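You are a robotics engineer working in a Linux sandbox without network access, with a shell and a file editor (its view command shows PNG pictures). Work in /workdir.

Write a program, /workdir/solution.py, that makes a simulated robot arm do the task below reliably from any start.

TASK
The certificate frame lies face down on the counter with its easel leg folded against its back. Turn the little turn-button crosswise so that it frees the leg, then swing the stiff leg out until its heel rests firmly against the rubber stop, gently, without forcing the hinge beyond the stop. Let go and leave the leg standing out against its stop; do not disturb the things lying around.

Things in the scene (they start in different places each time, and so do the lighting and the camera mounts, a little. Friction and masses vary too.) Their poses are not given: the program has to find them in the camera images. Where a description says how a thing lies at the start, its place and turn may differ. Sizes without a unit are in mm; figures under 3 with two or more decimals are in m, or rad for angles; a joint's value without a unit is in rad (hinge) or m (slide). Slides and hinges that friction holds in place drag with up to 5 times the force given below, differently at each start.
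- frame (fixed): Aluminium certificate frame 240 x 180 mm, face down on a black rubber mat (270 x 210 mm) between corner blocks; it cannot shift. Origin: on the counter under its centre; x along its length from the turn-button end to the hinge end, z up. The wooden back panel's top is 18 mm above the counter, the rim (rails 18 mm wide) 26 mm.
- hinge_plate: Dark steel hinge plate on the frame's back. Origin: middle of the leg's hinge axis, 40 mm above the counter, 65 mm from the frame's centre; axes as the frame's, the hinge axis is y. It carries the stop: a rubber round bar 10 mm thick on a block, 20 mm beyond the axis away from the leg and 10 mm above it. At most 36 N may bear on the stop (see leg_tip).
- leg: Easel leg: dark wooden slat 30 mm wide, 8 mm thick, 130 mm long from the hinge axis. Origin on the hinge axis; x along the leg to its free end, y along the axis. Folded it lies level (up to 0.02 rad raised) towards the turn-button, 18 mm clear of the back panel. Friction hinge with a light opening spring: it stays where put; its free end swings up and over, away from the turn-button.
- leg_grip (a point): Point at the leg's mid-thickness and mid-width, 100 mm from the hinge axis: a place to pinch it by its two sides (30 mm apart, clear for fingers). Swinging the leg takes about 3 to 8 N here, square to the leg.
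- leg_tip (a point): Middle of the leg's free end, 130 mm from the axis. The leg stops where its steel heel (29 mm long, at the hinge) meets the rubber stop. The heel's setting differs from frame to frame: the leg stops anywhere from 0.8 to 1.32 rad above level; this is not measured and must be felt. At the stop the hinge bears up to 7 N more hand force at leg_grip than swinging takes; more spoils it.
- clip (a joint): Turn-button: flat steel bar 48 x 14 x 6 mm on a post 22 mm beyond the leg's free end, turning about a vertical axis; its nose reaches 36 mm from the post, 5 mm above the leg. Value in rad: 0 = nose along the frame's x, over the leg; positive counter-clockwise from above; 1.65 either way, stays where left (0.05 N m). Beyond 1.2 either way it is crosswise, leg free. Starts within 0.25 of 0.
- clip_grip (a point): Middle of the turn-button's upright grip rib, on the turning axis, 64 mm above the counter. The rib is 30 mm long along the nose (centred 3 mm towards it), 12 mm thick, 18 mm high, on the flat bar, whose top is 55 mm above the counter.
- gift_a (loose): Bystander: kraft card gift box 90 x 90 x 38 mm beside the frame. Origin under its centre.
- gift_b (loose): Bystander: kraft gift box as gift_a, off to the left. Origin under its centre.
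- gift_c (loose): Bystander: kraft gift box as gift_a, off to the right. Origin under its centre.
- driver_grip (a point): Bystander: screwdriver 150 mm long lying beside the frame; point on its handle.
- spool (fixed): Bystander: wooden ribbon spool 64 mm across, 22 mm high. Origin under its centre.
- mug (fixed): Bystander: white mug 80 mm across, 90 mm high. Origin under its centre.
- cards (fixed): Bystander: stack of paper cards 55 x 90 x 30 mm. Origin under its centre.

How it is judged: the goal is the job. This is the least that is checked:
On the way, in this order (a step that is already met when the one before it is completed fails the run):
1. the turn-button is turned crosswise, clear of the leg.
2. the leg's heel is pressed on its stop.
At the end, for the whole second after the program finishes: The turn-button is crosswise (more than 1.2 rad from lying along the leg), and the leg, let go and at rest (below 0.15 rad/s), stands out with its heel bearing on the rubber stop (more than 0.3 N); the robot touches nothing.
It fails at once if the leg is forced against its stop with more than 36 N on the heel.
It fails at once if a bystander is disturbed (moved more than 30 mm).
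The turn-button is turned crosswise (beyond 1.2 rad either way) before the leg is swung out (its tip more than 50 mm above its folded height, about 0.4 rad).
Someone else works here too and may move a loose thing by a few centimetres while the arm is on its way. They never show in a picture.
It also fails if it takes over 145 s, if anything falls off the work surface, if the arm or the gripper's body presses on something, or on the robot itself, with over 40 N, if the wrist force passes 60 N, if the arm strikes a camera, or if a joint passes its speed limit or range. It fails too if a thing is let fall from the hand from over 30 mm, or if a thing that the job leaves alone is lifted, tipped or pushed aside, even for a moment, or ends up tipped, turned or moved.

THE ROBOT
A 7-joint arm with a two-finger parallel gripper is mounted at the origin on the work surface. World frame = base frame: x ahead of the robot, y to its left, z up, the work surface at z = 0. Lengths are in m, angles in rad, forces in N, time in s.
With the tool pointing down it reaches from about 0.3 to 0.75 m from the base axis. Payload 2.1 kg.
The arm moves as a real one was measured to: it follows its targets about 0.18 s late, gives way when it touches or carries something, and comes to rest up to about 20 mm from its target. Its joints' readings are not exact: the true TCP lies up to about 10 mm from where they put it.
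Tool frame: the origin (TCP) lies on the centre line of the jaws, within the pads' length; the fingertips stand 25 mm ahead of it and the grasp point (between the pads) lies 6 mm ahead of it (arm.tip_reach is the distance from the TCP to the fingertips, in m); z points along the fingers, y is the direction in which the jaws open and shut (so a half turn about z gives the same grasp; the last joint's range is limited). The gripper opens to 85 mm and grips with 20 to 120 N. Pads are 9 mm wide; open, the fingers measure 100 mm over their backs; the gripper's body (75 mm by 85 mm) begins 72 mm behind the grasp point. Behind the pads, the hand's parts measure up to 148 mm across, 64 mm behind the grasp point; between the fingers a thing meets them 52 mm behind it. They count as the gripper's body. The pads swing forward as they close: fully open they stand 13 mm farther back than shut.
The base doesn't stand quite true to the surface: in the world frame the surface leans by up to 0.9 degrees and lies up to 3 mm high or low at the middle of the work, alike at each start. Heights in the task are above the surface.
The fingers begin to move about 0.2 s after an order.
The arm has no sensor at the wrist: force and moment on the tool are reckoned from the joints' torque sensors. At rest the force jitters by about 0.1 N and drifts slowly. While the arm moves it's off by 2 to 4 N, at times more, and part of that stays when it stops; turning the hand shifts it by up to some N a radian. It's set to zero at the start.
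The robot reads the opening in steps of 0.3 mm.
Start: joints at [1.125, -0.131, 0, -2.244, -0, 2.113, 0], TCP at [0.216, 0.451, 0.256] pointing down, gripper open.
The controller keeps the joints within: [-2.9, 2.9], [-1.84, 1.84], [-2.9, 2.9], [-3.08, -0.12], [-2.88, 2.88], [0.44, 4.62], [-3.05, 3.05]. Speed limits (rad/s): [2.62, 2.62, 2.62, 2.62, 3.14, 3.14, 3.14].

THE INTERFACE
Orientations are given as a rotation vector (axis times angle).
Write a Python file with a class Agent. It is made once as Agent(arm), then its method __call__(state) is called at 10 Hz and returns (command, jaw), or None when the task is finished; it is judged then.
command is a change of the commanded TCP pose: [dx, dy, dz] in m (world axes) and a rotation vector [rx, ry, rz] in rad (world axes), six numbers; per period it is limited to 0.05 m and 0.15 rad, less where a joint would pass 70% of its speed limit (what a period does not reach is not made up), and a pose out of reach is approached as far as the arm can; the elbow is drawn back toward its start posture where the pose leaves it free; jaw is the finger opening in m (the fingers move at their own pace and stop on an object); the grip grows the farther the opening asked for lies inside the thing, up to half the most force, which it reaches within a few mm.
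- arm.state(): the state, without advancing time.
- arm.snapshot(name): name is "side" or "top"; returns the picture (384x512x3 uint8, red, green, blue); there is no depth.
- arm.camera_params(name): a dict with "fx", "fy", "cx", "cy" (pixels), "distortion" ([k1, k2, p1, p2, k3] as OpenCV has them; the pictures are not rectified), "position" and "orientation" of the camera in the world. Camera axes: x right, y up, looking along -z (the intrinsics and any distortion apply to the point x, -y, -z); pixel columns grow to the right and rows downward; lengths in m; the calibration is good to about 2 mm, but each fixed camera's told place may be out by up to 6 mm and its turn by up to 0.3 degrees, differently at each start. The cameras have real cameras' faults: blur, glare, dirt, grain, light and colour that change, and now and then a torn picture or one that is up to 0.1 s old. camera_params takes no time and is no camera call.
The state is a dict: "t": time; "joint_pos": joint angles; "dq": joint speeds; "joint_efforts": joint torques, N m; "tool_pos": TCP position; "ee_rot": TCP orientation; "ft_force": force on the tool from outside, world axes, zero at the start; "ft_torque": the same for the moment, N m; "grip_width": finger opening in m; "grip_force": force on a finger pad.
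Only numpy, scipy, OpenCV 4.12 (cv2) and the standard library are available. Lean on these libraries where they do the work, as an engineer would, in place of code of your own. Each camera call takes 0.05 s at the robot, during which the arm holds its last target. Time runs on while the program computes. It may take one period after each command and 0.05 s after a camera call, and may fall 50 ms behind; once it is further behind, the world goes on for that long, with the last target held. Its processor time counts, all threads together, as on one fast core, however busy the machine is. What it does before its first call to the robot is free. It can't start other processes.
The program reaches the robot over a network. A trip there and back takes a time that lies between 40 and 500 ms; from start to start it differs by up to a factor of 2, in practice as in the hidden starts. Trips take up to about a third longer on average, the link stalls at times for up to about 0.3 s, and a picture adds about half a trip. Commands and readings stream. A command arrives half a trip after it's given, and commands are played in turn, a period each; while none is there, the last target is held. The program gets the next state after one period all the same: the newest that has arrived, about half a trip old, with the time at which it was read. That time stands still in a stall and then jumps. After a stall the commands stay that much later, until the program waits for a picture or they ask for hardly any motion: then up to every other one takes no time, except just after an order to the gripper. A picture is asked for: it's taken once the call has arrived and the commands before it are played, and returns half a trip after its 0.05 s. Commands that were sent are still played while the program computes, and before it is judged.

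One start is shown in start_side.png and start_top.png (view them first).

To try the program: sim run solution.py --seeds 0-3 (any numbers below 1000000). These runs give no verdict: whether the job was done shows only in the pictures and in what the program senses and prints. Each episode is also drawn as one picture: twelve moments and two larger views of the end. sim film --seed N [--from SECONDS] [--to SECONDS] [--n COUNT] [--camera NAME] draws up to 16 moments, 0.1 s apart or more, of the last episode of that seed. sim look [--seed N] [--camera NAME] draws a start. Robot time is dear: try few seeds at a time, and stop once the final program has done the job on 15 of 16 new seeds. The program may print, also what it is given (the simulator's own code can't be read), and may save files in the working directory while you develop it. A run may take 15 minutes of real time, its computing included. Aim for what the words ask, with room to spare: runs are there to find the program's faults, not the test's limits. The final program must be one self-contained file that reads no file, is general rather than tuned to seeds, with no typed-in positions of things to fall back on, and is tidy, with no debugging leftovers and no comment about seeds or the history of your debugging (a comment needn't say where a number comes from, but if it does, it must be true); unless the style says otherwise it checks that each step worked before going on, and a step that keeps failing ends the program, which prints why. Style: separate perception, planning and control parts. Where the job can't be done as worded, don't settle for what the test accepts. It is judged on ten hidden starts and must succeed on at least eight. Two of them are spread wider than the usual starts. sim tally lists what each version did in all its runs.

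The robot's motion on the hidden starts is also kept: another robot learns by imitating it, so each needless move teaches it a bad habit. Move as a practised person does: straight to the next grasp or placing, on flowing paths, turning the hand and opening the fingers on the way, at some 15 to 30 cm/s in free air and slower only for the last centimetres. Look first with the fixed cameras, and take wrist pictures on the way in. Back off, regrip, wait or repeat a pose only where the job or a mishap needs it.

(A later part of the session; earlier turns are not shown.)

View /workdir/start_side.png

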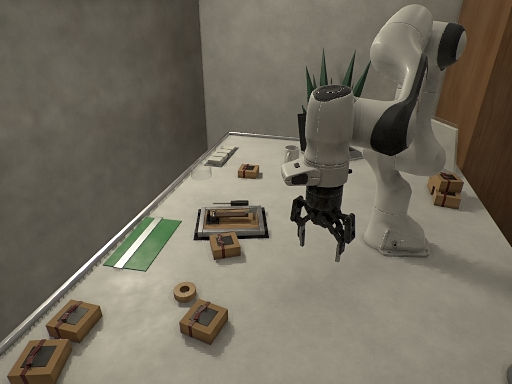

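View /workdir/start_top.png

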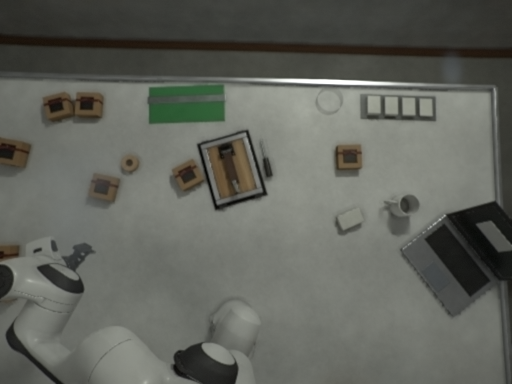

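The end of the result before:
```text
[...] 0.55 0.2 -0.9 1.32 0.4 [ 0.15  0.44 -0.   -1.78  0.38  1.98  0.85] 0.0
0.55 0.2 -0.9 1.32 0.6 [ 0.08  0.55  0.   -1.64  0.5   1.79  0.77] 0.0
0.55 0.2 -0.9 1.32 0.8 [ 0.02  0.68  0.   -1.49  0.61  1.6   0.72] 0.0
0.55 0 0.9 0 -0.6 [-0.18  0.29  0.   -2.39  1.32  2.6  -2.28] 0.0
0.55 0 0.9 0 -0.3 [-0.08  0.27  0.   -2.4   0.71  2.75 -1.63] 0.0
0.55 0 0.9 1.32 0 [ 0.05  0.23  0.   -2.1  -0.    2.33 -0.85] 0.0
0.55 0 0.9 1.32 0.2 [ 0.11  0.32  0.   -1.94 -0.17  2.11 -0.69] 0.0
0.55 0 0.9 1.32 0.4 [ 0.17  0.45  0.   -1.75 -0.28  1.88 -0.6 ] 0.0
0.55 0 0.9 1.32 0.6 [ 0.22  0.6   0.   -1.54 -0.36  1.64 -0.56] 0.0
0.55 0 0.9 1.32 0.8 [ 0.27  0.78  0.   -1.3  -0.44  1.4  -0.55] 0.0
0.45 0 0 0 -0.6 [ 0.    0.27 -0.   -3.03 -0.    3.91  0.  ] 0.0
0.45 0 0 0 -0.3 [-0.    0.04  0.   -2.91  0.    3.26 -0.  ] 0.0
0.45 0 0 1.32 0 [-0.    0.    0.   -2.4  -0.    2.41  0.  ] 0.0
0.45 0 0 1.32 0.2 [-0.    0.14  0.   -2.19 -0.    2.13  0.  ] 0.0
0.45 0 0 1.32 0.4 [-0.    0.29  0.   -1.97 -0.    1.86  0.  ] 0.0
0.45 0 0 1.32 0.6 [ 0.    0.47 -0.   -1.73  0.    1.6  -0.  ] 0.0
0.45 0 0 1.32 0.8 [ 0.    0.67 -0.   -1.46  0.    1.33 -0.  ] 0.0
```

```bash
cd /workdir; cat > exp1_tail.py <<'E'

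import pickle, time
def hand(yaw,tilt=0): return about_z(yaw)*Rotation.from_rotvec([0,tilt,0])*Rotation.from_rotvec([np.pi,0,0])
class Agent:
    def __init__(s,arm):
        s.arm=arm; s.g=s.run(); s.log=[]; s.d={}; s.tag=''
    def __call__(s,st):
        s.st=st
        c=next(s.g,None)
        if c is None:
            s.d['log']=s.log; pickle.dump(s.d,open('data/r%d.pkl'%(time.time()*1000),'wb')); return None
        s.log.append(dict(st,tag=s.tag,p=s.p.copy(),r=s.r.as_rotvec(),b=s.b.copy(),jaw=s.jaw,th=s.th)); return c
    def step(s,p,r):
        p=p+s.b
        c=np.r_[p-s.p,(r*s.r.inv()).as_rotvec()]; s.p=p; s.r=r; return c,s.jaw
    def move(s,p,r,T):
        p0,r0=s.p-s.b,s.r; n=int(T*10); w=(r*r0.inv()).as_rotvec()
        for i in range(1,n+1):
            u=i/n;u=u*u*(3-2*u)
            yield s.step(p0+(p-p0)*u,Rotation.from_rotvec(w*u)*r0)
    def wait(s,T):
        for i in range(int(T*10)): yield np.zeros(6),s.jaw
    def fix(s,p):
        e=p-s.st['tool_pos']; print(s.tag,'err',(e*1000).round(1),(s.r*Rotation.from_rotvec(s.st['ee_rot']).inv()).as_rotvec().round(3),s.st['ft_force'].round(1))
        s.b=s.b+e
        yield s.step(p,s.r)
        yield from s.wait(1)
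    def run(s):
        a=s.arm; s.th=0
        for n in('top','side'):
            s.d[n+'_p']=a.camera_params(n); s.d[n]=[a.snapshot(n)]; s.d[n+'_t']=a.state()['t']
        g,sc=search_frame(s.d['top'][0],Camera(s.d['top_p']))
        p,e=FrameFit(s.d['top'][0],Camera(s.d['top_p']),g,.7).solve()
        p2,e=FrameFit(s.d['side'][0],Camera(s.d['side_p']),p,.5).solve()
        f=p+(p2-p)*[.5,.2,.3]; print(p,p2); s.d['f']=f
        Z=about_z(f[2]); W=lambda x,y,z: Z.apply([x,y,z])+[f[0],f[1],0]
        s.p=s.st['tool_pos'].copy(); s.r=Rotation.from_rotvec(s.st['ee_rot']); s.b=np.zeros(3); s.jaw=.05
        s.tag='hover'; P=W(-.085,0,.125)
        yield from s.move(P,hand(f[2]),2.5); yield from s.wait(1.2); yield from s.fix(P)
        s.tag='down'; P=W(-.085,0,.081)
        yield from s.move(P,s.r,1); yield from s.wait(1); yield from s.fix(P)
        s.tag='grip'; s.jaw=0.0; yield from s.wait(1.8)
        s.tag='turn'; yield from s.move(P,hand(f[2]-1.5),2); yield from s.wait(1)
        s.tag='open'; s.jaw=.055; yield from s.wait(1.2)
        s.tag='up'; yield from s.move(W(-.08,0,.125),s.r,.7)
        yield from s.move(W(-.03,0,.12),hand(f[2],.15),1.6)
        s.tag='down2'; off=-hand(f[2],.15).apply([0,0,.012]); P=W(-.035,0,.04)+off
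        yield from s.move(P,s.r,1.2); yield from s.wait(1); yield from s.fix(P)
        s.tag='grip2'; s.jaw=0.027; yield from s.wait(1.8)
        s.tag='swing'
        while s.th<1.6:
            s.th+=.03 if s.th<.6 else .012
            yield s.step(W(.065-.1*np.cos(s.th),0,.04+.1*np.sin(s.th))+off,s.r)
            F=Z.inv().apply(s.st['ft_force']); ft=-(F[0]*np.sin(s.th)+F[2]*np.cos(s.th))
            if ft>17: break
        s.tag='hold'; yield from s.wait(1)
        s.tag='open2'; s.jaw=.06; yield from s.wait(1.2)
        yield from s.move(s.p-s.b+[0,0,.07],s.r,1); yield from s.wait(.5)
E
cat perc.py exp1_tail.py > exp1.py; sim run exp1.py --seeds 1 --film; ls pics data
```

```text
seed 1: ran (38.43 s, 0.49 s of it while the program computed)
  peaks (forces smoothed over 0.04 s; joint_speed as a share of its limit): {'wrist_N': 35.47, 'joint_speed': 0.45}
  printed:
    [ 0.56007568  0.07287062 -0.03071074] [ 0.56319042  0.06384682 -0.03039558]
    hover err [7.1 2.1 0.3] [ 0.009 -0.004 -0.023] [-3.4  0.7 -0.6]
    down err [-3.2 -0.6 -0.3] [ 0.012 -0.007 -0.017] [-1.2  0.7  1.5]
    down2 err [ -1.1  -4.7 -20.9] [-0.001 -0.006  0.024] [-4.6 -1.2 12.7]
seed 1 drawn, picture: /workdir/pics/film_3_1.png
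1 run
data:
1799216352940.pkl
1799216353476.pkl
r1799216859570.pkl

pics:
film_3_1.png
look_1.png
look_2.png
```

View /workdir/pics/film_3_1.png

```bash
cd /workdir; python3 -c "import matplotlib" ; cat > dump.py <<'E'
import pickle,sys,glob,numpy as np
from scipy.spatial.transform import Rotation as R
np.set_printoptions(suppress=True,linewidth=220,precision=1,floatmode='fixed')
d=pickle.load(open(sorted(glob.glob('data/r*.pkl'))[int(sys.argv[1])],'rb'));f=d['f'];Z=R.from_rotvec([0,0,f[2]]).inv();o=np.array([f[0],f[1],0])
print(d['top_t'],d['side_t'])
fm=lambda v,w=6,p=1:' '.join(f'{x:{w}.{p}f}' for x in v)
for l in d['log'][::int(sys.argv[2])]:
    print(f"{l['t']:5.2f} {l['tag']:6}",fm(Z.apply(l['p']-o)*1e3),'|',fm(Z.apply(l['tool_pos']-o)*1e3),'|',fm(Z.apply((R.from_rotvec(l['r'])*R.from_rotvec(l['ee_rot']).inv()).as_rotvec()),5,2),'|',fm(Z.apply(l['ft_force']),5),'|',fm(Z.apply(l['ft_torque']),5,2),f"| {l['grip_width']*1e3:.1f} {l['grip_force']:.0f} {l['th']:.2f}")
E
python3 dump.py -1 2
```

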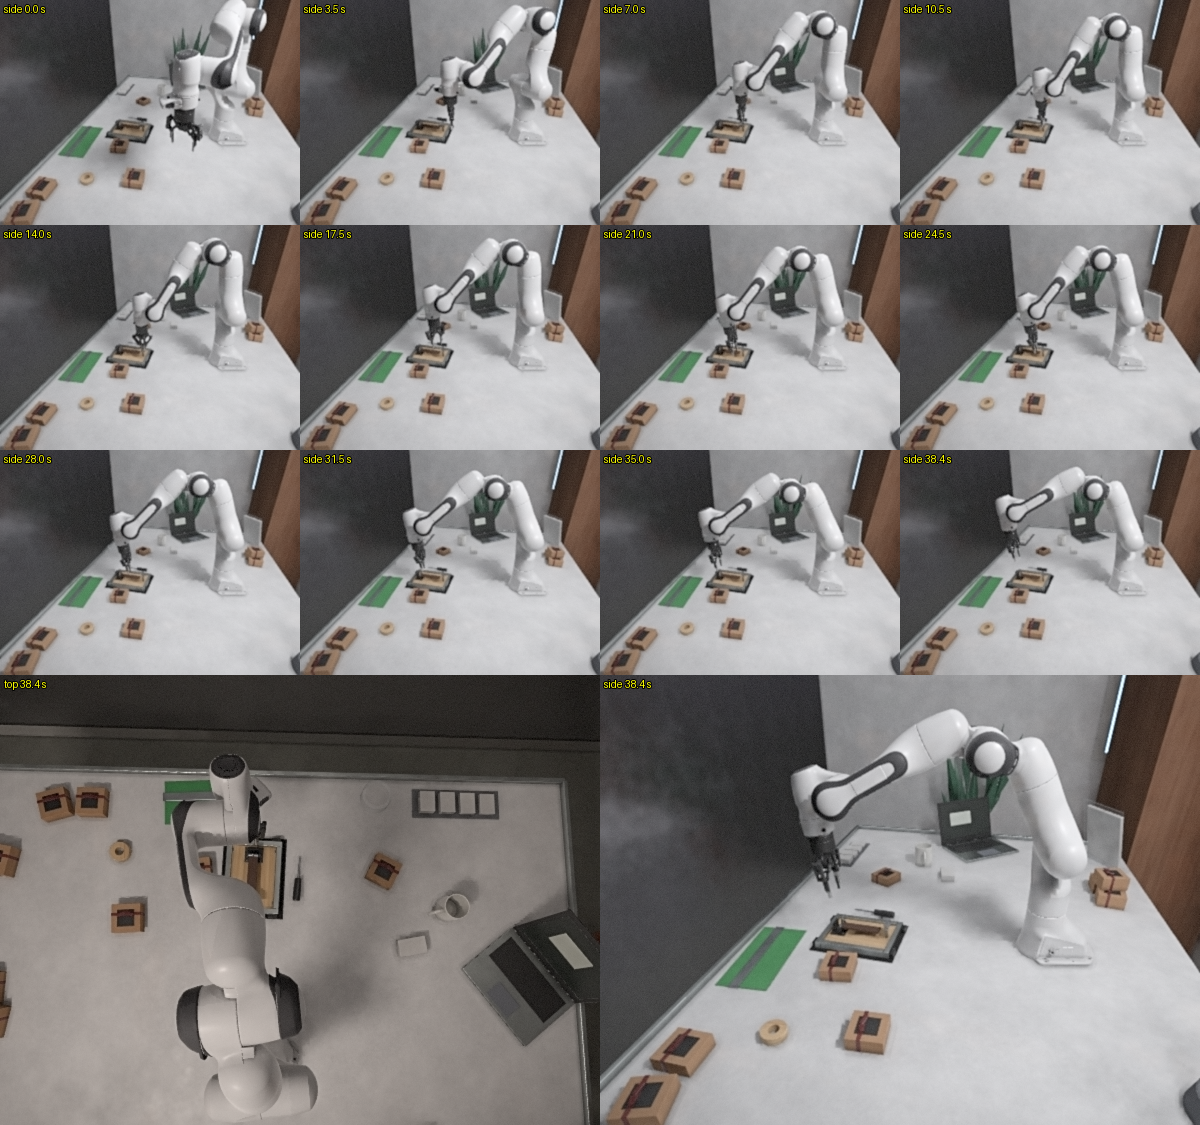

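```text
0.35 0.8917
 0.00 hover  -356.4  367.3  252.9 | -357.7  369.0  253.5 |  0.00 -0.00 -0.01 |   0.0   0.0   0.0 |  0.00 -0.01  0.00 | 85.3 0 0.00
 1.60 hover  -346.8  354.3  248.4 | -357.7  369.0  253.5 |  0.00 -0.00 -0.05 |  -0.2  -0.0   0.1 |  0.01 -0.01  0.02 | 85.3 0 0.00
 1.80 hover  -329.3  330.6  240.1 | -357.7  369.0  253.5 |  0.00 -0.00 -0.12 |  -0.0  -0.0   0.3 |  0.01  0.00  0.01 | 85.3 0 0.00
 1.97 hover  -305.5  298.4  228.9 | -357.2  368.6  253.3 |  0.00 -0.00 -0.22 |  -0.4   1.2   0.6 |  0.09 -0.01  0.04 | 77.0 0 0.00
 2.20 hover  -277.1  260.0  215.5 | -348.0  358.9  247.2 |  0.01 -0.01 -0.31 |  -0.1   0.7  -1.2 | -0.02  0.09  0.01 | 50.0 0 0.00
 2.40 hover  -245.8  217.5  200.8 | -328.0  338.5  236.2 |  0.01 -0.02 -0.37 |   0.5   2.5  -0.3 |  0.10 -0.00  0.08 | 50.0 0 0.00
 2.60 hover  -213.2  173.4  185.4 | -302.7  306.8  224.9 |  0.01 -0.02 -0.41 |  -0.4   1.9  -1.1 |  0.04  0.05  0.12 | 50.0 0 0.00
 2.80 hover  -181.0  129.9  170.2 | -273.2  267.1  212.5 |  0.01 -0.02 -0.43 |  -0.4   2.1  -0.6 |  0.07  0.04  0.17 | 50.0 0 0.00
 3.00 hover  -150.9   89.2  156.1 | -241.6  222.9  198.0 |  0.01 -0.02 -0.42 |  -1.0   0.2  -0.5 |  0.02  0.04  0.03 | 50.0 0 0.00
 3.19 hover  -124.6   53.6  143.7 | -211.7  178.8  184.4 |  0.00 -0.02 -0.40 |  -1.2  -0.1  -0.5 |  0.03  0.01  0.04 | 50.0 0 0.00
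 3.39 hover  -103.7   25.3  133.8 | -183.2  133.4  173.8 | -0.01 -0.01 -0.36 |  -1.5  -0.3   0.5 |  0.00 -0.03  0.03 | 50.0 0 0.00
 3.59 hover   -90.0    6.7  127.3 | -156.0   91.5  160.9 | -0.01 -0.01 -0.29 |  -0.6   1.0  -0.8 |  0.03  0.03  0.10 | 50.0 0 0.00
 3.80 hover   -85.0    0.0  125.0 | -134.0   52.8  145.4 | -0.00 -0.00 -0.20 |  -2.1   1.9  -1.1 |  0.07  0.12  0.18 | 50.0 0 0.00
 3.99 hover   -85.0    0.0  125.0 | -115.2   25.2  135.9 |  0.00 -0.00 -0.12 |  -3.4  -0.0  -0.4 |  0.02  0.10 -0.02 | 50.0 0 0.00
 4.19 hover   -85.0    0.0  125.0 | -100.3    6.0  128.9 |  0.01 -0.00 -0.06 |  -1.9  -0.3  -0.4 |  0.02  0.04 -0.04 | 50.0 0 0.00
 4.39 hover   -85.0    0.0  125.0 |  -93.2   -3.3  125.0 |  0.01 -0.00 -0.03 |  -3.9   1.0  -1.3 |  0.07  0.16  0.02 | 50.0 0 0.00
 4.59 hover   -85.0    0.0  125.0 |  -92.0   -3.2  124.6 |  0.01 -0.00 -0.02 |  -3.6   0.5  -1.4 |  0.09  0.16 -0.05 | 50.0 0 0.00
 4.78 hover   -85.0    0.0  125.0 |  -92.0   -2.1  124.8 |  0.01 -0.00 -0.02 |  -3.5   0.8  -0.8 |  0.08  0.12 -0.04 | 50.0 0 0.00
 5.00 hover   -85.0    0.0  125.0 |  -92.1   -2.2  124.7 |  0.01 -0.00 -0.02 |  -3.6   0.1  -0.4 |  0.06  0.10 -0.07 | 50.0 0 0.00
 5.16 hover   -77.9    2.3  125.3 |  -92.1   -2.3  124.7 |  0.01 -0.00 -0.02 |  -3.3   0.4  -0.3 |  0.06  0.07 -0.04 | 50.0 0 0.00
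 5.38 hover   -77.9    2.3  125.3 |  -92.1   -2.2  124.7 |  0.01 -0.00 -0.02 |  -3.4   0.7   0.2 |  0.06  0.06 -0.03 | 50.0 0 0.00
 5.58 hover   -77.9    2.3  125.3 |  -91.8   -2.1  124.8 |  0.01 -0.00 -0.02 |  -3.9   0.1   0.1 |  0.03  0.08 -0.06 | 50.0 0 0.00
 5.79 hover   -77.9    2.3  125.3 |  -85.9   -0.3  126.3 |  0.01  0.00 -0.02 |  -3.1  -0.2   0.8 |  0.02 -0.02 -0.09 | 50.0 0 0.00
 5.99 hover   -77.9    2.3  125.3 |  -84.5    0.1  125.4 |  0.01  0.00 -0.02 |  -4.5   0.2   0.5 |  0.04  0.03 -0.08 | 50.0 0 0.00
 6.20 down    -77.9    2.3  124.0 |  -84.5   -0.0  125.1 |  0.01  0.00 -0.02 |  -4.0   0.4   0.6 |  0.04  0.04 -0.06 | 50.0 0 0.00
 6.40 down    -77.9    2.3  115.8 |  -84.5    0.0  125.2 |  0.01  0.00 -0.02 |  -4.4   0.2   0.6 |  0.04  0.05 -0.07 | 50.0 0 0.00
 6.60 down    -77.9    2.3  103.3 |  -84.5    0.1  125.2 |  0.01  0.00 -0.02 |  -3.8   0.5   0.4 |  0.05  0.05 -0.06 | 50.0 0 0.00
 6.79 down    -77.9    2.3   90.8 |  -84.7    0.1  124.7 |  0.01  0.00 -0.02 |  -3.3   0.5   0.7 |  0.04  0.03 -0.04 | 50.0 0 0.00
 6.98 down    -77.9    2.3   82.5 |  -84.4    0.0  120.3 |  0.01 -0.00 -0.02 |  -1.4   1.2   1.2 |  0.05 -0.07  0.07 | 50.0 0 0.00
 7.20 down    -77.9    2.3   81.3 |  -82.9    0.3  107.9 |  0.01 -0.00 -0.02 |  -2.8  -0.4   0.4 |  0.03  0.02 -0.09 | 50.0 0 0.00
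 7.40 down    -77.9    2.3   81.3 |  -81.9    0.5   94.2 |  0.01 -0.00 -0.02 |  -2.1   0.1   0.6 |  0.04 -0.03 -0.04 | 50.0 0 0.00
 7.57 down    -77.9    2.3   81.3 |  -81.7    0.6   85.5 |  0.01 -0.00 -0.02 |  -3.3   1.0   0.6 |  0.06 -0.01  0.01 | 50.0 0 0.00
 7.77 down    -77.9    2.3   81.3 |  -81.9    0.5   81.4 |  0.01 -0.01 -0.02 |  -1.4   0.7   1.0 |  0.04 -0.08  0.02 | 50.0 0 0.00
 8.00 down    -77.9    2.3   81.3 |  -81.8    0.6   81.4 |  0.01 -0.01 -0.02 |  -1.1   0.4   1.4 |  0.02 -0.11  0.00 | 50.0 0 0.00
 8.19 down    -81.1    1.6   80.9 |  -81.9    0.7   81.3 |  0.01 -0.01 -0.02 |  -1.2   0.6   1.5 |  0.03 -0.11  0.02 | 50.0 0 0.00
 8.40 down    -81.1    1.6   80.9 |  -81.9    0.9   81.3 |  0.01 -0.01 -0.02 |  -1.2   0.4   1.6 |  0.02 -0.12  0.00 | 50.0 0 0.00
 8.58 down    -81.1    1.6   80.9 |  -81.9    0.9   81.3 |  0.01 -0.01 -0.02 |  -1.6   0.4   1.5 |  0.02 -0.12 -0.01 | 50.0 0 0.00
 8.80 down    -81.1    1.6   80.9 |  -81.9    1.0   81.3 |  0.01 -0.01 -0.02 |  -1.8   0.5   1.4 |  0.02 -0.12  0.00 | 50.0 0 0.00
 9.00 down    -81.1    1.6   80.9 |  -81.9    1.1   81.3 |  0.01 -0.01 -0.02 |  -1.8   0.4   1.7 |  0.02 -0.11 -0.00 | 50.0 0 0.00
 9.16 down    -81.1    1.6   80.9 |  -82.0    1.1   81.2 |  0.01 -0.01 -0.02 |  -1.6   0.1   1.8 | -0.00 -0.13 -0.04 | 50.0 0 0.00
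 9.39 grip    -81.1    1.6   80.9 |  -82.0    1.2   81.2 |  0.01 -0.01 -0.02 |  -1.9   0.5   1.7 |  0.01 -0.11 -0.01 | 50.0 0 0.00
 9.60 grip    -81.1    1.6   80.9 |  -82.0    1.3   81.2 |  0.01 -0.01 -0.02 |  -1.6   0.5   1.8 |  0.01 -0.12  0.01 | 50.0 0 0.00
 9.78 grip    -81.1    1.6   80.9 |  -82.0    1.4   81.2 |  0.01 -0.01 -0.02 |  -1.8   0.4   1.8 |  0.01 -0.14 -0.00 | 50.0 0 0.00
 9.97 grip    -81.1    1.6   80.9 |  -82.1    1.3   81.2 |  0.01 -0.01 -0.02 |  -3.5 -12.7  10.4 | -4.85  0.21  0.01 | 32.9 8 0.00
10.19 grip    -81.1    1.6   80.9 |  -81.4   -8.8   82.2 |  0.01 -0.01  0.00 |  -2.4  -3.3   5.0 | -1.01  0.44 -0.05 | 10.0 62 0.00
10.38 grip    -81.1    1.6   80.9 |  -81.4   -8.8   82.2 |  0.01 -0.01  0.00 |  -2.3  -5.3   4.2 | -1.60  0.33 -0.07 | 10.0 62 0.00
10.59 grip    -81.1    1.6   80.9 |  -81.4   -8.8   82.2 |  0.01 -0.01  0.00 |  -2.3  -5.1   4.5 | -1.58  0.32 -0.05 | 10.0 62 0.00
10.79 grip    -81.1    1.6   80.9 |  -81.4   -8.7   82.2 |  0.01 -0.01  0.00 |  -2.0  -5.4   4.5 | -1.61  0.32 -0.05 | 10.0 62 0.00
10.96 grip    -81.1    1.6   80.9 |  -81.4   -8.8   82.2 |  0.01 -0.01  0.00 |  -1.9  -5.0   4.4 | -1.61  0.32 -0.04 | 10.0 62 0.00
11.18 turn    -81.1    1.6   80.9 |  -81.4   -8.7   82.2 |  0.01 -0.01 -0.04 |  -2.0  -5.3   4.6 | -1.63  0.33 -0.02 | 10.0 62 0.00
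11.38 turn    -81.1    1.6   80.9 |  -81.4   -8.8   82.1 |  0.01 -0.01 -0.15 |  -1.7  -5.4   4.8 | -1.65  0.35 -0.03 | 10.0 62 0.00
11.57 turn    -81.1    1.6   80.9 |  -81.4   -8.8   82.1 |  0.01 -0.01 -0.32 |  -1.9  -5.3   4.8 | -1.60  0.36 -0.03 | 10.0 62 0.00
11.80 turn    -81.1    1.6   80.9 |  -81.4   -8.8   82.1 |  0.01 -0.01 -0.50 |  -3.0  -5.5   3.3 | -1.58  0.43  0.10 | 10.0 61 0.00
11.98 turn    -81.1    1.6   80.9 |  -81.4   -8.9   82.1 |  0.00 -0.01 -0.64 |  -3.7  -7.1   4.7 | -1.98  0.62  0.09 | 10.0 61 0.00
12.20 turn    -81.1    1.6   80.9 |  -81.4   -9.2   82.1 |  0.00 -0.01 -0.69 |  -6.9  -5.4   7.0 | -1.80  1.42  0.14 | 10.0 62 0.00
12.40 turn    -81.1    1.6   80.9 |  -81.5   -9.6   82.1 |  0.00 -0.01 -0.70 |  -7.9  -5.5   8.0 | -1.56  1.52  0.06 | 10.0 63 0.00
12.59 turn    -81.1    1.6   80.9 |  -81.8   -9.9   82.1 |  0.01 -0.01 -0.66 |  -8.6  -3.2   8.8 | -1.47  1.53  0.08 | 10.0 64 0.00
12.80 turn    -81.1    1.6   80.9 |  -82.1  -10.1   82.1 |  0.01 -0.01 -0.54 |  -9.8  -4.0   7.3 | -1.26  1.59 -0.09 | 10.0 64 0.00
12.96 turn    -81.1    1.6   80.9 |  -82.3  -10.2   82.1 |  0.01 -0.01 -0.42 |  -8.5  -3.5   8.1 | -1.25  1.50  0.00 | 10.0 65 0.00
13.19 turn    -81.1    1.6   80.9 |  -82.7  -10.3   82.1 |  0.01 -0.01 -0.22 | -11.2  -3.7   8.1 | -1.25  1.53 -0.25 | 10.0 65 0.00
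13.39 turn    -81.1    1.6   80.9 |  -83.0  -10.4   82.1 |  0.01 -0.01 -0.09 |  -9.2  -2.8   8.9 | -1.31  1.45 -0.12 | 10.0 65 0.00
13.60 turn    -81.1    1.6   80.9 |  -83.0  -10.4   82.1 |  0.01 -0.01 -0.03 |  -8.9  -2.3   8.5 | -1.31  1.42 -0.12 | 10.0 65 0.00
13.80 turn    -81.1    1.6   80.9 |  -83.1  -10.3   82.1 |  0.01 -0.01 -0.02 |  -8.8  -1.8   7.7 | -1.20  1.41 -0.12 | 10.0 65 0.00
14.00 turn    -81.1    1.6   80.9 |  -83.1  -10.4   82.1 |  0.01 -0.01 -0.02 |  -9.0  -1.6   7.6 | -1.19  1.40 -0.13 | 10.0 65 0.00
14.16 open    -81.1    1.6   80.9 |  -83.1  -10.4   82.1 |  0.01 -0.01 -0.02 |  -9.1  -1.5   7.6 | -1.19  1.41 -0.14 | 10.0 65 0.00
14.40 open    -81.1    1.6   80.9 |  -83.1  -10.4   82.1 |  0.01 -0.01 -0.02 |  -9.2  -1.6   7.6 | -1.21  1.40 -0.15 | 10.0 65 0.00
14.60 open    -81.1    1.6   80.9 |  -83.1  -10.4   82.1 |  0.01 -0.01 -0.02 |  -9.1  -1.8   7.5 | -1.28  1.38 -0.16 | 10.0 65 0.00
14.78 open    -81.1    1.6   80.9 |  -84.1   -6.4   81.6 |  0.01 -0.01 -0.02 |  -2.8   3.6  -0.1 |  0.14 -0.08 -0.32 | 28.4 0 0.00
15.00 open    -81.1    1.6   80.9 |  -85.5    1.2   81.5 |  0.01 -0.01 -0.02 |  -3.7   4.0   0.0 |  0.14 -0.02 -0.37 | 55.1 0 0.00
15.20 open    -81.1    1.6   80.9 |  -85.5    1.1   81.5 |  0.01 -0.01 -0.02 |  -3.8   3.5  -0.0 |  0.11 -0.02 -0.39 | 55.1 0 0.00
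15.38 up      -80.1    1.6   89.7 |  -85.4    0.8   81.5 |  0.01 -0.01 -0.02 |  -3.7   3.5  -0.3 |  0.14 -0.03 -0.39 | 55.1 0 0.00
15.53 up      -78.0    1.6  107.6 |  -85.4    0.9   81.5 |  0.01 -0.01 -0.02 |  -3.8   3.6  -0.5 |  0.15 -0.03 -0.37 | 55.1 0 0.00
15.80 up      -76.4    1.6  122.5 |  -85.5    1.0   81.5 |  0.01 -0.01 -0.02 |  -4.0   3.5  -0.7 |  0.16 -0.02 -0.41 | 55.1 0 0.00
15.99 up      -75.5    1.6  124.9 |  -84.6    1.2   82.1 |  0.01 -0.01 -0.00 |  -5.0   3.0  -0.8 |  0.13  0.03 -0.46 | 55.1 0 0.00
16.18 up      -71.5    1.6  124.5 |  -79.5    2.2   90.8 |  0.02  0.01  0.12 |  -4.7   3.7  -0.5 |  0.12  0.01 -0.45 | 55.1 0 0.00
16.37 up      -64.5    1.6  123.8 |  -76.4    2.8  107.4 |  0.03  0.03  0.33 |  -3.7   2.6   0.2 |  0.11 -0.01 -0.36 | 55.1 0 0.00
16.59 up      -55.7    1.6  122.9 |  -75.4    3.4  119.3 |  0.05  0.05  0.59 |  -3.9   4.1   0.5 |  0.10  0.01 -0.39 | 55.1 0 0.00
16.80 up      -46.4    1.6  122.0 |  -75.7    3.5  120.5 |  0.07  0.07  0.79 |  -4.5   3.1   0.1 |  0.08  0.03 -0.39 | 55.1 0 0.00
16.98 up      -37.7    1.6  121.1 |  -72.9    0.6  123.3 |  0.08  0.09  0.89 |  -5.0   2.6  -0.0 |  0.10  0.05 -0.41 | 55.1 0 0.00
17.20 up      -30.7    1.6  120.4 |  -64.6   -1.3  124.2 |  0.07  0.09  0.83 |  -4.2   4.0  -0.5 |  0.17  0.01 -0.24 | 55.1 0 0.00
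17.39 up      -26.6    1.6  120.0 |  -55.8   -1.7  122.8 |  0.07  0.08  0.69 |  -3.4   1.6   0.1 |  0.05 -0.05 -0.17 | 55.1 0 0.00
17.59 down2   -26.1    1.6  118.6 |  -46.4   -0.7  121.2 |  0.05  0.06  0.44 |  -2.2   2.0   0.4 |  0.06 -0.13 -0.02 | 55.1 0 0.00
17.78 down2   -26.6    1.6  109.3 |  -38.7    1.7  120.0 |  0.02  0.03  0.23 |  -2.1   3.2   1.0 |  0.09 -0.19  0.11 | 55.1 0 0.00
17.99 down2   -27.3    1.6   94.3 |  -32.6    4.2  118.8 |  0.00  0.02  0.08 |  -3.6   0.6   0.0 |  0.04 -0.08 -0.07 | 55.1 0 0.00
18.20 down2   -28.1    1.6   77.4 |  -30.0    5.1  117.4 | -0.00  0.02  0.03 |  -1.7  -0.8   1.2 | -0.03 -0.23 -0.12 | 55.1 0 0.00
18.40 down2   -28.8    1.6   62.4 |  -32.0    4.8  112.3 | -0.00  0.01  0.03 |  -2.1   0.0   1.4 | -0.01 -0.23 -0.07 | 55.1 0 0.00
18.56 down2   -29.2    1.6   53.1 |  -33.7    4.5  103.7 | -0.00 -0.00  0.02 |  -2.4   0.1   0.2 |  0.03 -0.13 -0.04 | 55.1 0 0.00
18.79 down2   -29.3    1.6   51.8 |  -32.6    4.8   84.5 | -0.00 -0.00  0.02 |  -1.5   0.2  -0.5 |  0.04 -0.14 -0.02 | 55.1 0 0.00
18.99 down2   -29.3    1.6   51.8 |  -32.0    4.8   73.0 | -0.00 -0.01  0.02 |  -6.6  -1.1   9.7 | -0.25  1.62 -0.25 | 55.1 4 0.00
19.18 down2   -29.3    1.6   51.8 |  -32.2    4.8   72.8 | -0.00 -0.01  0.02 |  -4.9  -1.2  12.4 | -0.28  1.25 -0.22 | 55.1 6 0.00
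19.39 down2   -29.3    1.6   51.8 |  -32.2    4.8   72.8 | -0.00 -0.01  0.02 |  -4.4  -1.0  12.5 | -0.30  1.26 -0.20 | 55.1 6 0.00
19.60 down2   -29.3    1.6   51.8 |  -32.3    4.8   72.7 | -0.00 -0.01  0.02 |  -4.5  -1.2  12.7 | -0.30  1.26 -0.22 | 55.1 6 0.00
19.80 down2   -30.2   -3.2   30.9 |  -32.3    4.8   72.7 | -0.00 -0.01  0.02 |  -4.6  -1.3  12.7 | -0.29  1.26 -0.22 | 55.1 6 0.00
19.98 down2   -30.2   -3.2   30.9 |  -32.2    4.8   72.8 | -0.00 -0.01  0.02 |  -4.7  -1.4  12.5 | -0.31  1.26 -0.23 | 55.1 6 0.00
20.20 down2   -30.2   -3.2   30.9 |  -32.3    4.8   72.8 | -0.00 -0.01  0.02 |  -4.7  -1.2  12.7 | -0.30  1.27 -0.23 | 55.1 6 0.00
20.40 down2   -30.2   -3.2   30.9 |  -32.2    4.4   72.0 | -0.00 -0.01  0.02 |  -8.2   0.6  26.4 | -0.21  2.98 -0.32 | 55.1 13 0.00
20.59 down2   -30.2   -3.2   30.9 |  -32.2    4.4   72.0 | -0.00 -0.01  0.02 |  -7.9   0.5  26.8 | -0.23  2.97 -0.33 | 55.1 13 0.00
20.79 down2   -30.2   -3.2   30.9 |  -32.2    4.4   72.0 | -0.00 -0.01  0.02 |  -8.0   0.6  27.0 | -0.24  2.95 -0.35 | 55.1 13 0.00
20.99 grip2   -30.2   -3.2   30.9 |  -32.3    4.4   72.0 | -0.00 -0.01  0.02 |  -7.9   0.4  26.6 | -0.23  2.96 -0.34 | 55.1 13 0.00
21.18 grip2   -30.2   -3.2   30.9 |  -32.2    4.4   72.0 | -0.00 -0.01  0.02 |  -7.8   0.5  26.8 | -0.24  2.95 -0.35 | 55.1 13 0.00
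21.38 grip2   -30.2   -3.2   30.9 |  -32.3    4.4   72.0 | -0.00 -0.01  0.02 |  -7.9   0.2  26.8 | -0.23  2.95 -0.34 | 55.1 13 0.00
21.58 grip2   -30.2   -3.2   30.9 |  -32.0   -2.3   74.1 |  0.01 -0.00  0.03 | -10.4  -4.9  34.3 | -2.14  4.38  0.11 | 39.1 17 0.00
21.78 grip2   -30.2   -3.2   30.9 |  -32.3   -8.2   75.3 |  0.01 -0.00  0.03 |  -8.9  -4.5  31.4 | -2.04  3.43  0.19 | 27.0 16 0.00
21.98 grip2   -30.2   -3.2   30.9 |  -32.3   -8.4   75.2 |  0.01 -0.00  0.03 |  -9.5  -3.3  31.3 | -1.64  3.50  0.11 | 27.0 16 0.00
22.19 grip2   -30.2   -3.2   30.9 |  -32.3   -8.4   75.2 |  0.01 -0.00  0.03 |  -9.3  -3.3  31.4 | -1.65  3.49  0.13 | 27.0 16 0.00
22.39 grip2   -30.2   -3.2   30.9 |  -32.3   -8.4   75.2 |  0.01 -0.00  0.03 |  -9.3  -3.5  31.5 | -1.63  3.49  0.12 | 27.0 16 0.00
22.60 grip2   -30.2   -3.2   30.9 |  -32.2   -8.4   75.2 |  0.01 -0.00  0.03 |  -9.5  -3.3  31.7 | -1.63  3.49  0.12 | 27.0 16 0.00
22.80 swing   -30.0   -3.2   36.9 |  -32.2   -8.4   75.3 |  0.01 -0.00  0.03 |  -9.5  -3.3  31.6 | -1.64  3.49  0.13 | 27.0 16 0.06
22.99 swing   -29.5   -3.2   42.9 |  -32.3   -8.4   75.2 |  0.01 -0.00  0.03 |  -9.4  -3.3  31.6 | -1.63  3.48  0.13 | 27.0 16 0.12
23.20 swing   -28.6   -3.2   48.8 |  -32.2   -8.4   75.2 |  0.01 -0.00  0.03 |  -9.4  -3.2  31.7 | -1.63  3.47  0.13 | 27.0 16 0.18
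23.39 swing   -27.3   -3.2   54.7 |  -32.1   -8.4   75.4 |  0.01 -0.00  0.03 |  -9.4  -3.4  28.5 | -1.56  3.36  0.11 | 27.0 14 0.24
23.60 swing   -25.7   -3.2   60.5 |  -32.1   -8.4   75.6 |  0.01 -0.00  0.03 |  -9.5  -3.0  25.4 | -1.48  3.23  0.13 | 27.0 12 0.30
23.76 swing   -23.8   -3.2   66.1 |  -32.0   -8.4   75.7 |  0.01 -0.00  0.03 |  -9.2  -2.9  22.9 | -1.40  3.06  0.11 | 27.0 11 0.36
23.97 swing   -21.5   -3.2   71.7 |  -32.0   -8.4   75.9 |  0.01 -0.00  0.03 |  -8.0  -2.5  19.2 | -1.29  2.64  0.13 | 27.0 9 0.42
24.20 swing   -18.9   -3.2   77.1 |  -32.1   -8.4   76.1 |  0.01 -0.00  0.03 |  -7.5  -2.4  15.3 | -1.16  2.20  0.11 | 27.0 7 0.48
24.39 swing   -16.0   -3.2   82.3 |  -32.1   -8.4   76.3 |  0.01 -0.00  0.03 |  -7.2  -2.1  11.5 | -1.04  1.85  0.13 | 27.0 6 0.54
24.57 swing   -12.7   -3.2   87.4 |  -31.9   -8.3   76.6 |  0.01 -0.00  0.02 |  -6.3  -1.8   6.8 | -0.90  1.41  0.13 | 27.0 3 0.60
24.80 swing   -11.4   -3.2   89.3 |  -28.9   -7.0   77.9 |  0.01  0.00  0.02 |  -2.7   0.9   0.3 |  0.05 -0.16 -0.00 | 27.0 0 0.62
24.99 swing    -9.9   -3.2   91.3 |  -22.0   -4.1   80.5 |  0.01  0.01  0.02 |  -1.4   0.8  -0.4 |  0.07 -0.16 -0.01 | 27.0 0 0.65
25.20 swing    -8.5   -3.2   93.2 |  -17.2   -3.4   84.6 |  0.01  0.02  0.02 |  -1.7   1.4   1.3 |  0.07 -0.24  0.06 | 27.0 0 0.67
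25.40 swing    -6.9   -3.2   95.0 |  -14.9   -3.0   87.6 |  0.01  0.02  0.02 |  -2.1   1.3   0.3 |  0.07 -0.14  0.03 | 27.0 0 0.70
25.60 swing    -5.4   -3.2   96.9 |  -13.7   -2.8   89.4 |  0.01  0.02  0.02 |  -1.7   1.5   0.0 |  0.08 -0.14  0.06 | 27.0 0 0.72
25.78 swing    -3.8   -3.2   98.6 |  -12.5   -2.6   91.1 |  0.01  0.02  0.02 |  -1.1   1.6   0.2 |  0.08 -0.17  0.09 | 27.0 0 0.74
25.98 swing    -2.1   -3.2  100.4 |  -11.0   -2.4   93.1 |  0.01  0.02  0.02 |  -0.8   1.3  -0.1 |  0.08 -0.19  0.07 | 27.0 0 0.77
26.18 swing    -0.5   -3.2  102.1 |   -9.6   -2.1   95.0 |  0.01  0.02  0.02 |  -2.2   1.0  -1.1 |  0.10 -0.04  0.00 | 27.0 0 0.79
26.40 swing     1.3   -3.2  103.8 |   -8.0   -1.8   97.1 |  0.01  0.02  0.02 |  -1.6   0.7  -1.2 |  0.09 -0.06  0.00 | 27.0 0 0.82
26.60 swing     3.0   -3.2  105.4 |   -6.4   -1.6   98.7 |  0.01  0.02  0.02 |  -1.7   0.4  -0.9 |  0.06 -0.07 -0.02 | 27.0 0 0.84
26.79 swing     4.9   -3.2  107.0 |   -4.8   -1.4  100.3 |  0.01  0.02  0.02 |  -1.9  -0.1  -0.1 |  0.03 -0.12 -0.06 | 27.0 0 0.86
26.99 swing     6.7   -3.2  108.5 |   -3.1   -1.1  102.0 |  0.01  0.02  0.02 |  -2.1   0.3  -1.1 |  0.06 -0.04 -0.05 | 27.0 0 0.89
27.19 swing     8.6   -3.2  110.0 |   -1.4   -0.9  103.6 |  0.01  0.02  0.02 |  -1.9  -0.5  -0.8 |  0.04 -0.06 -0.10 | 27.0 0 0.91
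27.36 swing    10.5   -3.2  111.4 |   -0.1   -0.8  104.7 |  0.01  0.02  0.02 |  -2.2   0.0  -1.2 |  0.07 -0.03 -0.05 | 27.0 0 0.94
27.59 swing    12.4   -3.2  112.8 |    1.9   -0.8  106.4 |  0.01  0.02  0.02 |  -2.6  -0.0  -1.0 |  0.06 -0.04 -0.06 | 27.0 0 0.96
27.80 swing    14.4   -3.2  114.2 |    3.8   -0.8  107.9 |  0.01  0.02  0.02 |  -2.2   0.8   0.0 |  0.05 -0.15 -0.00 | 27.0 0 0.98
27.99 swing    16.4   -3.2  115.5 |    5.7   -0.7  109.3 |  0.01  0.02  0.02 |  -2.0   1.6  -0.4 |  0.10 -0.09  0.06 | 27.0 0 1.01
28.20 swing    18.5   -3.2  116.8 |    7.7   -0.7  110.8 |  0.01  0.02  0.02 |  -1.1   1.2  -0.8 |  0.09 -0.11  0.06 | 27.0 0 1.03
28.35 swing    20.6   -3.2  118.0 |    9.1   -0.6  111.8 |  0.01  0.02  0.02 |  -0.7   0.4  -0.4 |  0.06 -0.15 -0.00 | 27.0 0 1.06
28.59 swing    22.7   -3.2  119.1 |   11.6   -0.5  113.4 |  0.01  0.02  0.02 |  -1.3   0.0  -0.5 |  0.05 -0.13 -0.03 | 27.0 0 1.08
28.80 swing    24.8   -3.2  120.2 |   13.7   -0.5  114.7 |  0.01  0.02  0.02 |  -1.4  -0.1  -0.9 |  0.04 -0.09 -0.04 | 27.0 0 1.10
28.98 swing    26.9   -3.2  121.3 |   15.5   -0.4  115.8 |  0.01  0.02  0.02 |  -1.1   1.0  -1.5 |  0.11 -0.04  0.03 | 27.0 0 1.13
29.20 swing    29.1   -3.2  122.3 |   17.8   -0.4  117.1 |  0.01  0.02  0.02 |  -0.7   1.7  -1.2 |  0.12 -0.08  0.11 | 27.0 0 1.15
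29.40 swing    31.3   -3.2  123.2 |   19.9   -0.3  118.2 |  0.01  0.02  0.02 |  -2.3   1.4  -1.2 |  0.10 -0.04  0.05 | 27.0 0 1.18
29.60 swing    33.6   -3.2  124.1 |   22.1   -0.3  119.3 |  0.01  0.02  0.02 |  -1.6   1.3   0.2 |  0.07 -0.15  0.06 | 27.0 0 1.20
29.80 swing    35.8   -3.2  125.0 |   24.2   -0.1  120.2 |  0.01  0.02  0.02 |  -2.3   0.4  -0.7 |  0.07 -0.07 -0.02 | 27.0 0 1.22
30.00 swing    38.1   -3.2  125.8 |   26.4   -0.0  121.2 |  0.01  0.02  0.02 |  -2.3   0.6  -0.5 |  0.06 -0.09 -0.01 | 27.0 0 1.25
30.18 swing    40.4   -3.2  126.5 |   28.4    0.0  122.0 |  0.01  0.02  0.02 |  -2.9   0.8  -0.3 |  0.06 -0.11 -0.02 | 27.0 0 1.27
30.39 swing    42.7   -3.2  127.2 |   30.7    0.1  122.9 |  0.01  0.02  0.02 |  -2.7   2.2  -0.1 |  0.12 -0.11  0.10 | 27.0 0 1.30
30.58 swing    45.0   -3.2  127.8 |   32.9    0.1  123.6 |  0.01  0.02  0.02 |  -1.7   2.3  -0.4 |  0.13 -0.09  0.13 | 27.0 0 1.32
30.80 swing    47.3   -3.2  128.4 |   35.3    0.2  124.4 |  0.01  0.02  0.02 |  -1.7   2.2  -0.2 |  0.12 -0.13  0.12 | 27.0 0 1.34
31.00 swing    49.7   -3.2  128.9 |   37.7    0.4  125.1 |  0.01  0.02  0.02 |  -1.4   1.4  -0.2 |  0.09 -0.14  0.07 | 27.0 0 1.37
31.20 swing    52.0   -3.2  129.3 |   40.0    0.4  125.7 |  0.01  0.02  0.02 |  -2.3   1.6  -0.1 |  0.08 -0.09  0.04 | 27.0 0 1.39
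31.39 swing    54.4   -3.2  129.7 |   42.2    0.3  126.3 |  0.01  0.02  0.02 |  -2.3   0.1  -0.2 |  0.03 -0.11 -0.05 | 27.0 0 1.42
31.59 swing    56.7   -3.2  130.1 |   44.6    0.4  126.8 |  0.01  0.02  0.02 |  -3.4  -0.0   0.3 |  0.01 -0.10 -0.10 | 27.0 0 1.44
31.80 swing    59.1   -3.2  130.3 |   47.0    0.4  127.3 |  0.01  0.02  0.02 |  -3.9   0.8  -0.6 |  0.07 -0.03 -0.05 | 27.0 0 1.46
31.99 swing    61.5   -3.2  130.6 |   49.3    0.4  127.7 |  0.01  0.02  0.02 |  -3.4   1.4  -0.2 |  0.09 -0.08  0.02 | 27.0 0 1.49
32.19 swing    63.9   -3.2  130.7 |   51.6    0.5  128.0 |  0.01  0.02  0.02 |  -3.6   0.7  -0.4 |  0.07 -0.05 -0.04 | 27.0 0 1.51
32.40 swing    66.3   -3.2  130.9 |   54.1    0.4  128.3 |  0.01  0.02  0.02 |  -3.3   0.9   0.2 |  0.06 -0.11 -0.02 | 27.0 0 1.54
32.58 swing    68.7   -3.2  130.9 |   56.3    0.5  128.5 |  0.01  0.02  0.02 |  -4.1   0.9   0.3 |  0.05 -0.08 -0.05 | 27.0 0 1.56
32.79 swing    71.1   -3.2  130.9 |   58.8    0.6  128.7 |  0.01  0.02  0.02 |  -4.0   0.8   0.6 |  0.04 -0.11 -0.03 | 27.0 0 1.58
33.00 swing    73.5   -3.2  130.9 |   61.3    0.5  128.8 |  0.01  0.02  0.02 |  -3.6   0.3   0.8 |  0.02 -0.12 -0.07 | 27.0 0 1.61
33.20 hold     73.5   -3.2  130.9 |   63.7    0.5  128.9 |  0.01  0.02  0.02 |  -3.7   0.2   1.1 |  0.02 -0.15 -0.07 | 27.0 0 1.61
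33.40 hold     73.5   -3.2  130.9 |   66.1    0.6  128.9 |  0.01  0.02  0.02 |  -3.2  -0.4   0.6 | -0.00 -0.14 -0.11 | 27.0 0 1.61
33.60 hold     73.5   -3.2  130.9 |   68.5    0.6  128.8 |  0.01  0.02  0.02 |  -4.3   0.3   0.1 |  0.04 -0.06 -0.09 | 27.0 0 1.61
33.80 hold     73.5   -3.2  130.9 |   69.9    0.6  128.6 |  0.01  0.02  0.02 |  -3.3   0.2   0.1 |  0.04 -0.09 -0.07 | 27.0 0 1.61
34.00 hold     73.5   -3.2  130.9 |   70.1    0.6  128.5 |  0.01  0.02  0.02 |  -3.3   0.2  -0.1 |  0.04 -0.07 -0.08 | 27.0 0 1.61
34.19 open2    73.5   -3.2  130.9 |   70.2    0.7  128.6 |  0.01  0.02  0.02 |  -3.2   0.4  -0.2 |  0.05 -0.07 -0.06 | 27.0 0 1.61
34.38 open2    73.5   -3.2  130.9 |   70.1    0.7  128.6 |  0.01  0.02  0.02 |  -3.4   0.1  -0.1 |  0.04 -0.08 -0.06 | 27.0 0 1.61
34.59 open2    73.5   -3.2  130.9 |   70.1    0.7  128.6 |  0.01  0.02  0.02 |  -3.3   0.2  -0.0 |  0.04 -0.08 -0.07 | 27.0 0 1.61
34.80 open2    73.5   -3.2  130.9 |   70.1    0.7  128.6 |  0.01  0.02  0.02 |  -3.3   0.1  -0.1 |  0.04 -0.06 -0.07 | 50.5 0 1.61
34.98 open2    73.5   -3.2  130.9 |   70.1    0.7  128.6 |  0.01  0.02  0.02 |  -3.4   0.1   0.1 |  0.03 -0.08 -0.08 | 59.9 0 1.61
35.19 open2    73.5   -3.2  130.9 |   70.1    0.6  128.6 |  0.01  0.02  0.02 |  -3.5   0.3  -0.2 |  0.03 -0.08 -0.08 | 59.9 0 1.61
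35.39 open2    73.5   -3.2  138.1 |   70.1    0.7  128.6 |  0.01  0.02  0.02 |  -3.5   0.2  -0.1 |  0.04 -0.07 -0.08 | 59.9 0 1.61
35.59 open2    73.5   -3.2  155.5 |   70.2    0.6  128.6 |  0.01  0.02  0.02 |  -3.6   0.1  -0.2 |  0.03 -0.06 -0.08 | 59.9 0 1.61
35.78 open2    73.5   -3.2  176.2 |   70.2    0.7  128.7 |  0.01  0.02  0.02 |  -3.6  -0.2   0.1 |  0.03 -0.08 -0.09 | 59.9 0 1.61
35.99 open2    73.5   -3.2  193.6 |   71.1    0.7  132.2 |  0.01  0.01  0.02 |  -3.3   0.1   0.5 |  0.01 -0.14 -0.06 | 59.9 0 1.61
36.19 open2    73.5   -3.2  200.9 |   73.8    1.2  144.0 |  0.01  0.01  0.02 |  -3.0   1.2  -0.2 |  0.08 -0.12  0.01 | 59.9 0 1.61
36.40 open2    73.5   -3.2  200.9 |   75.1    1.3  165.9 |  0.01  0.01  0.02 |  -1.6  -0.0  -0.0 |  0.03 -0.15 -0.03 | 59.9 0 1.61
36.58 open2    73.5   -3.2  200.9 |   75.1    1.2  184.6 |  0.01  0.01  0.02 |  -1.1   0.0  -0.5 |  0.05 -0.09 -0.02 | 59.9 0 1.61
Traceback (most recent call last):
  File "<string>", line 1, in <module>
    import matplotlib
ModuleNotFoundError: No module named 'matplotlib'
```

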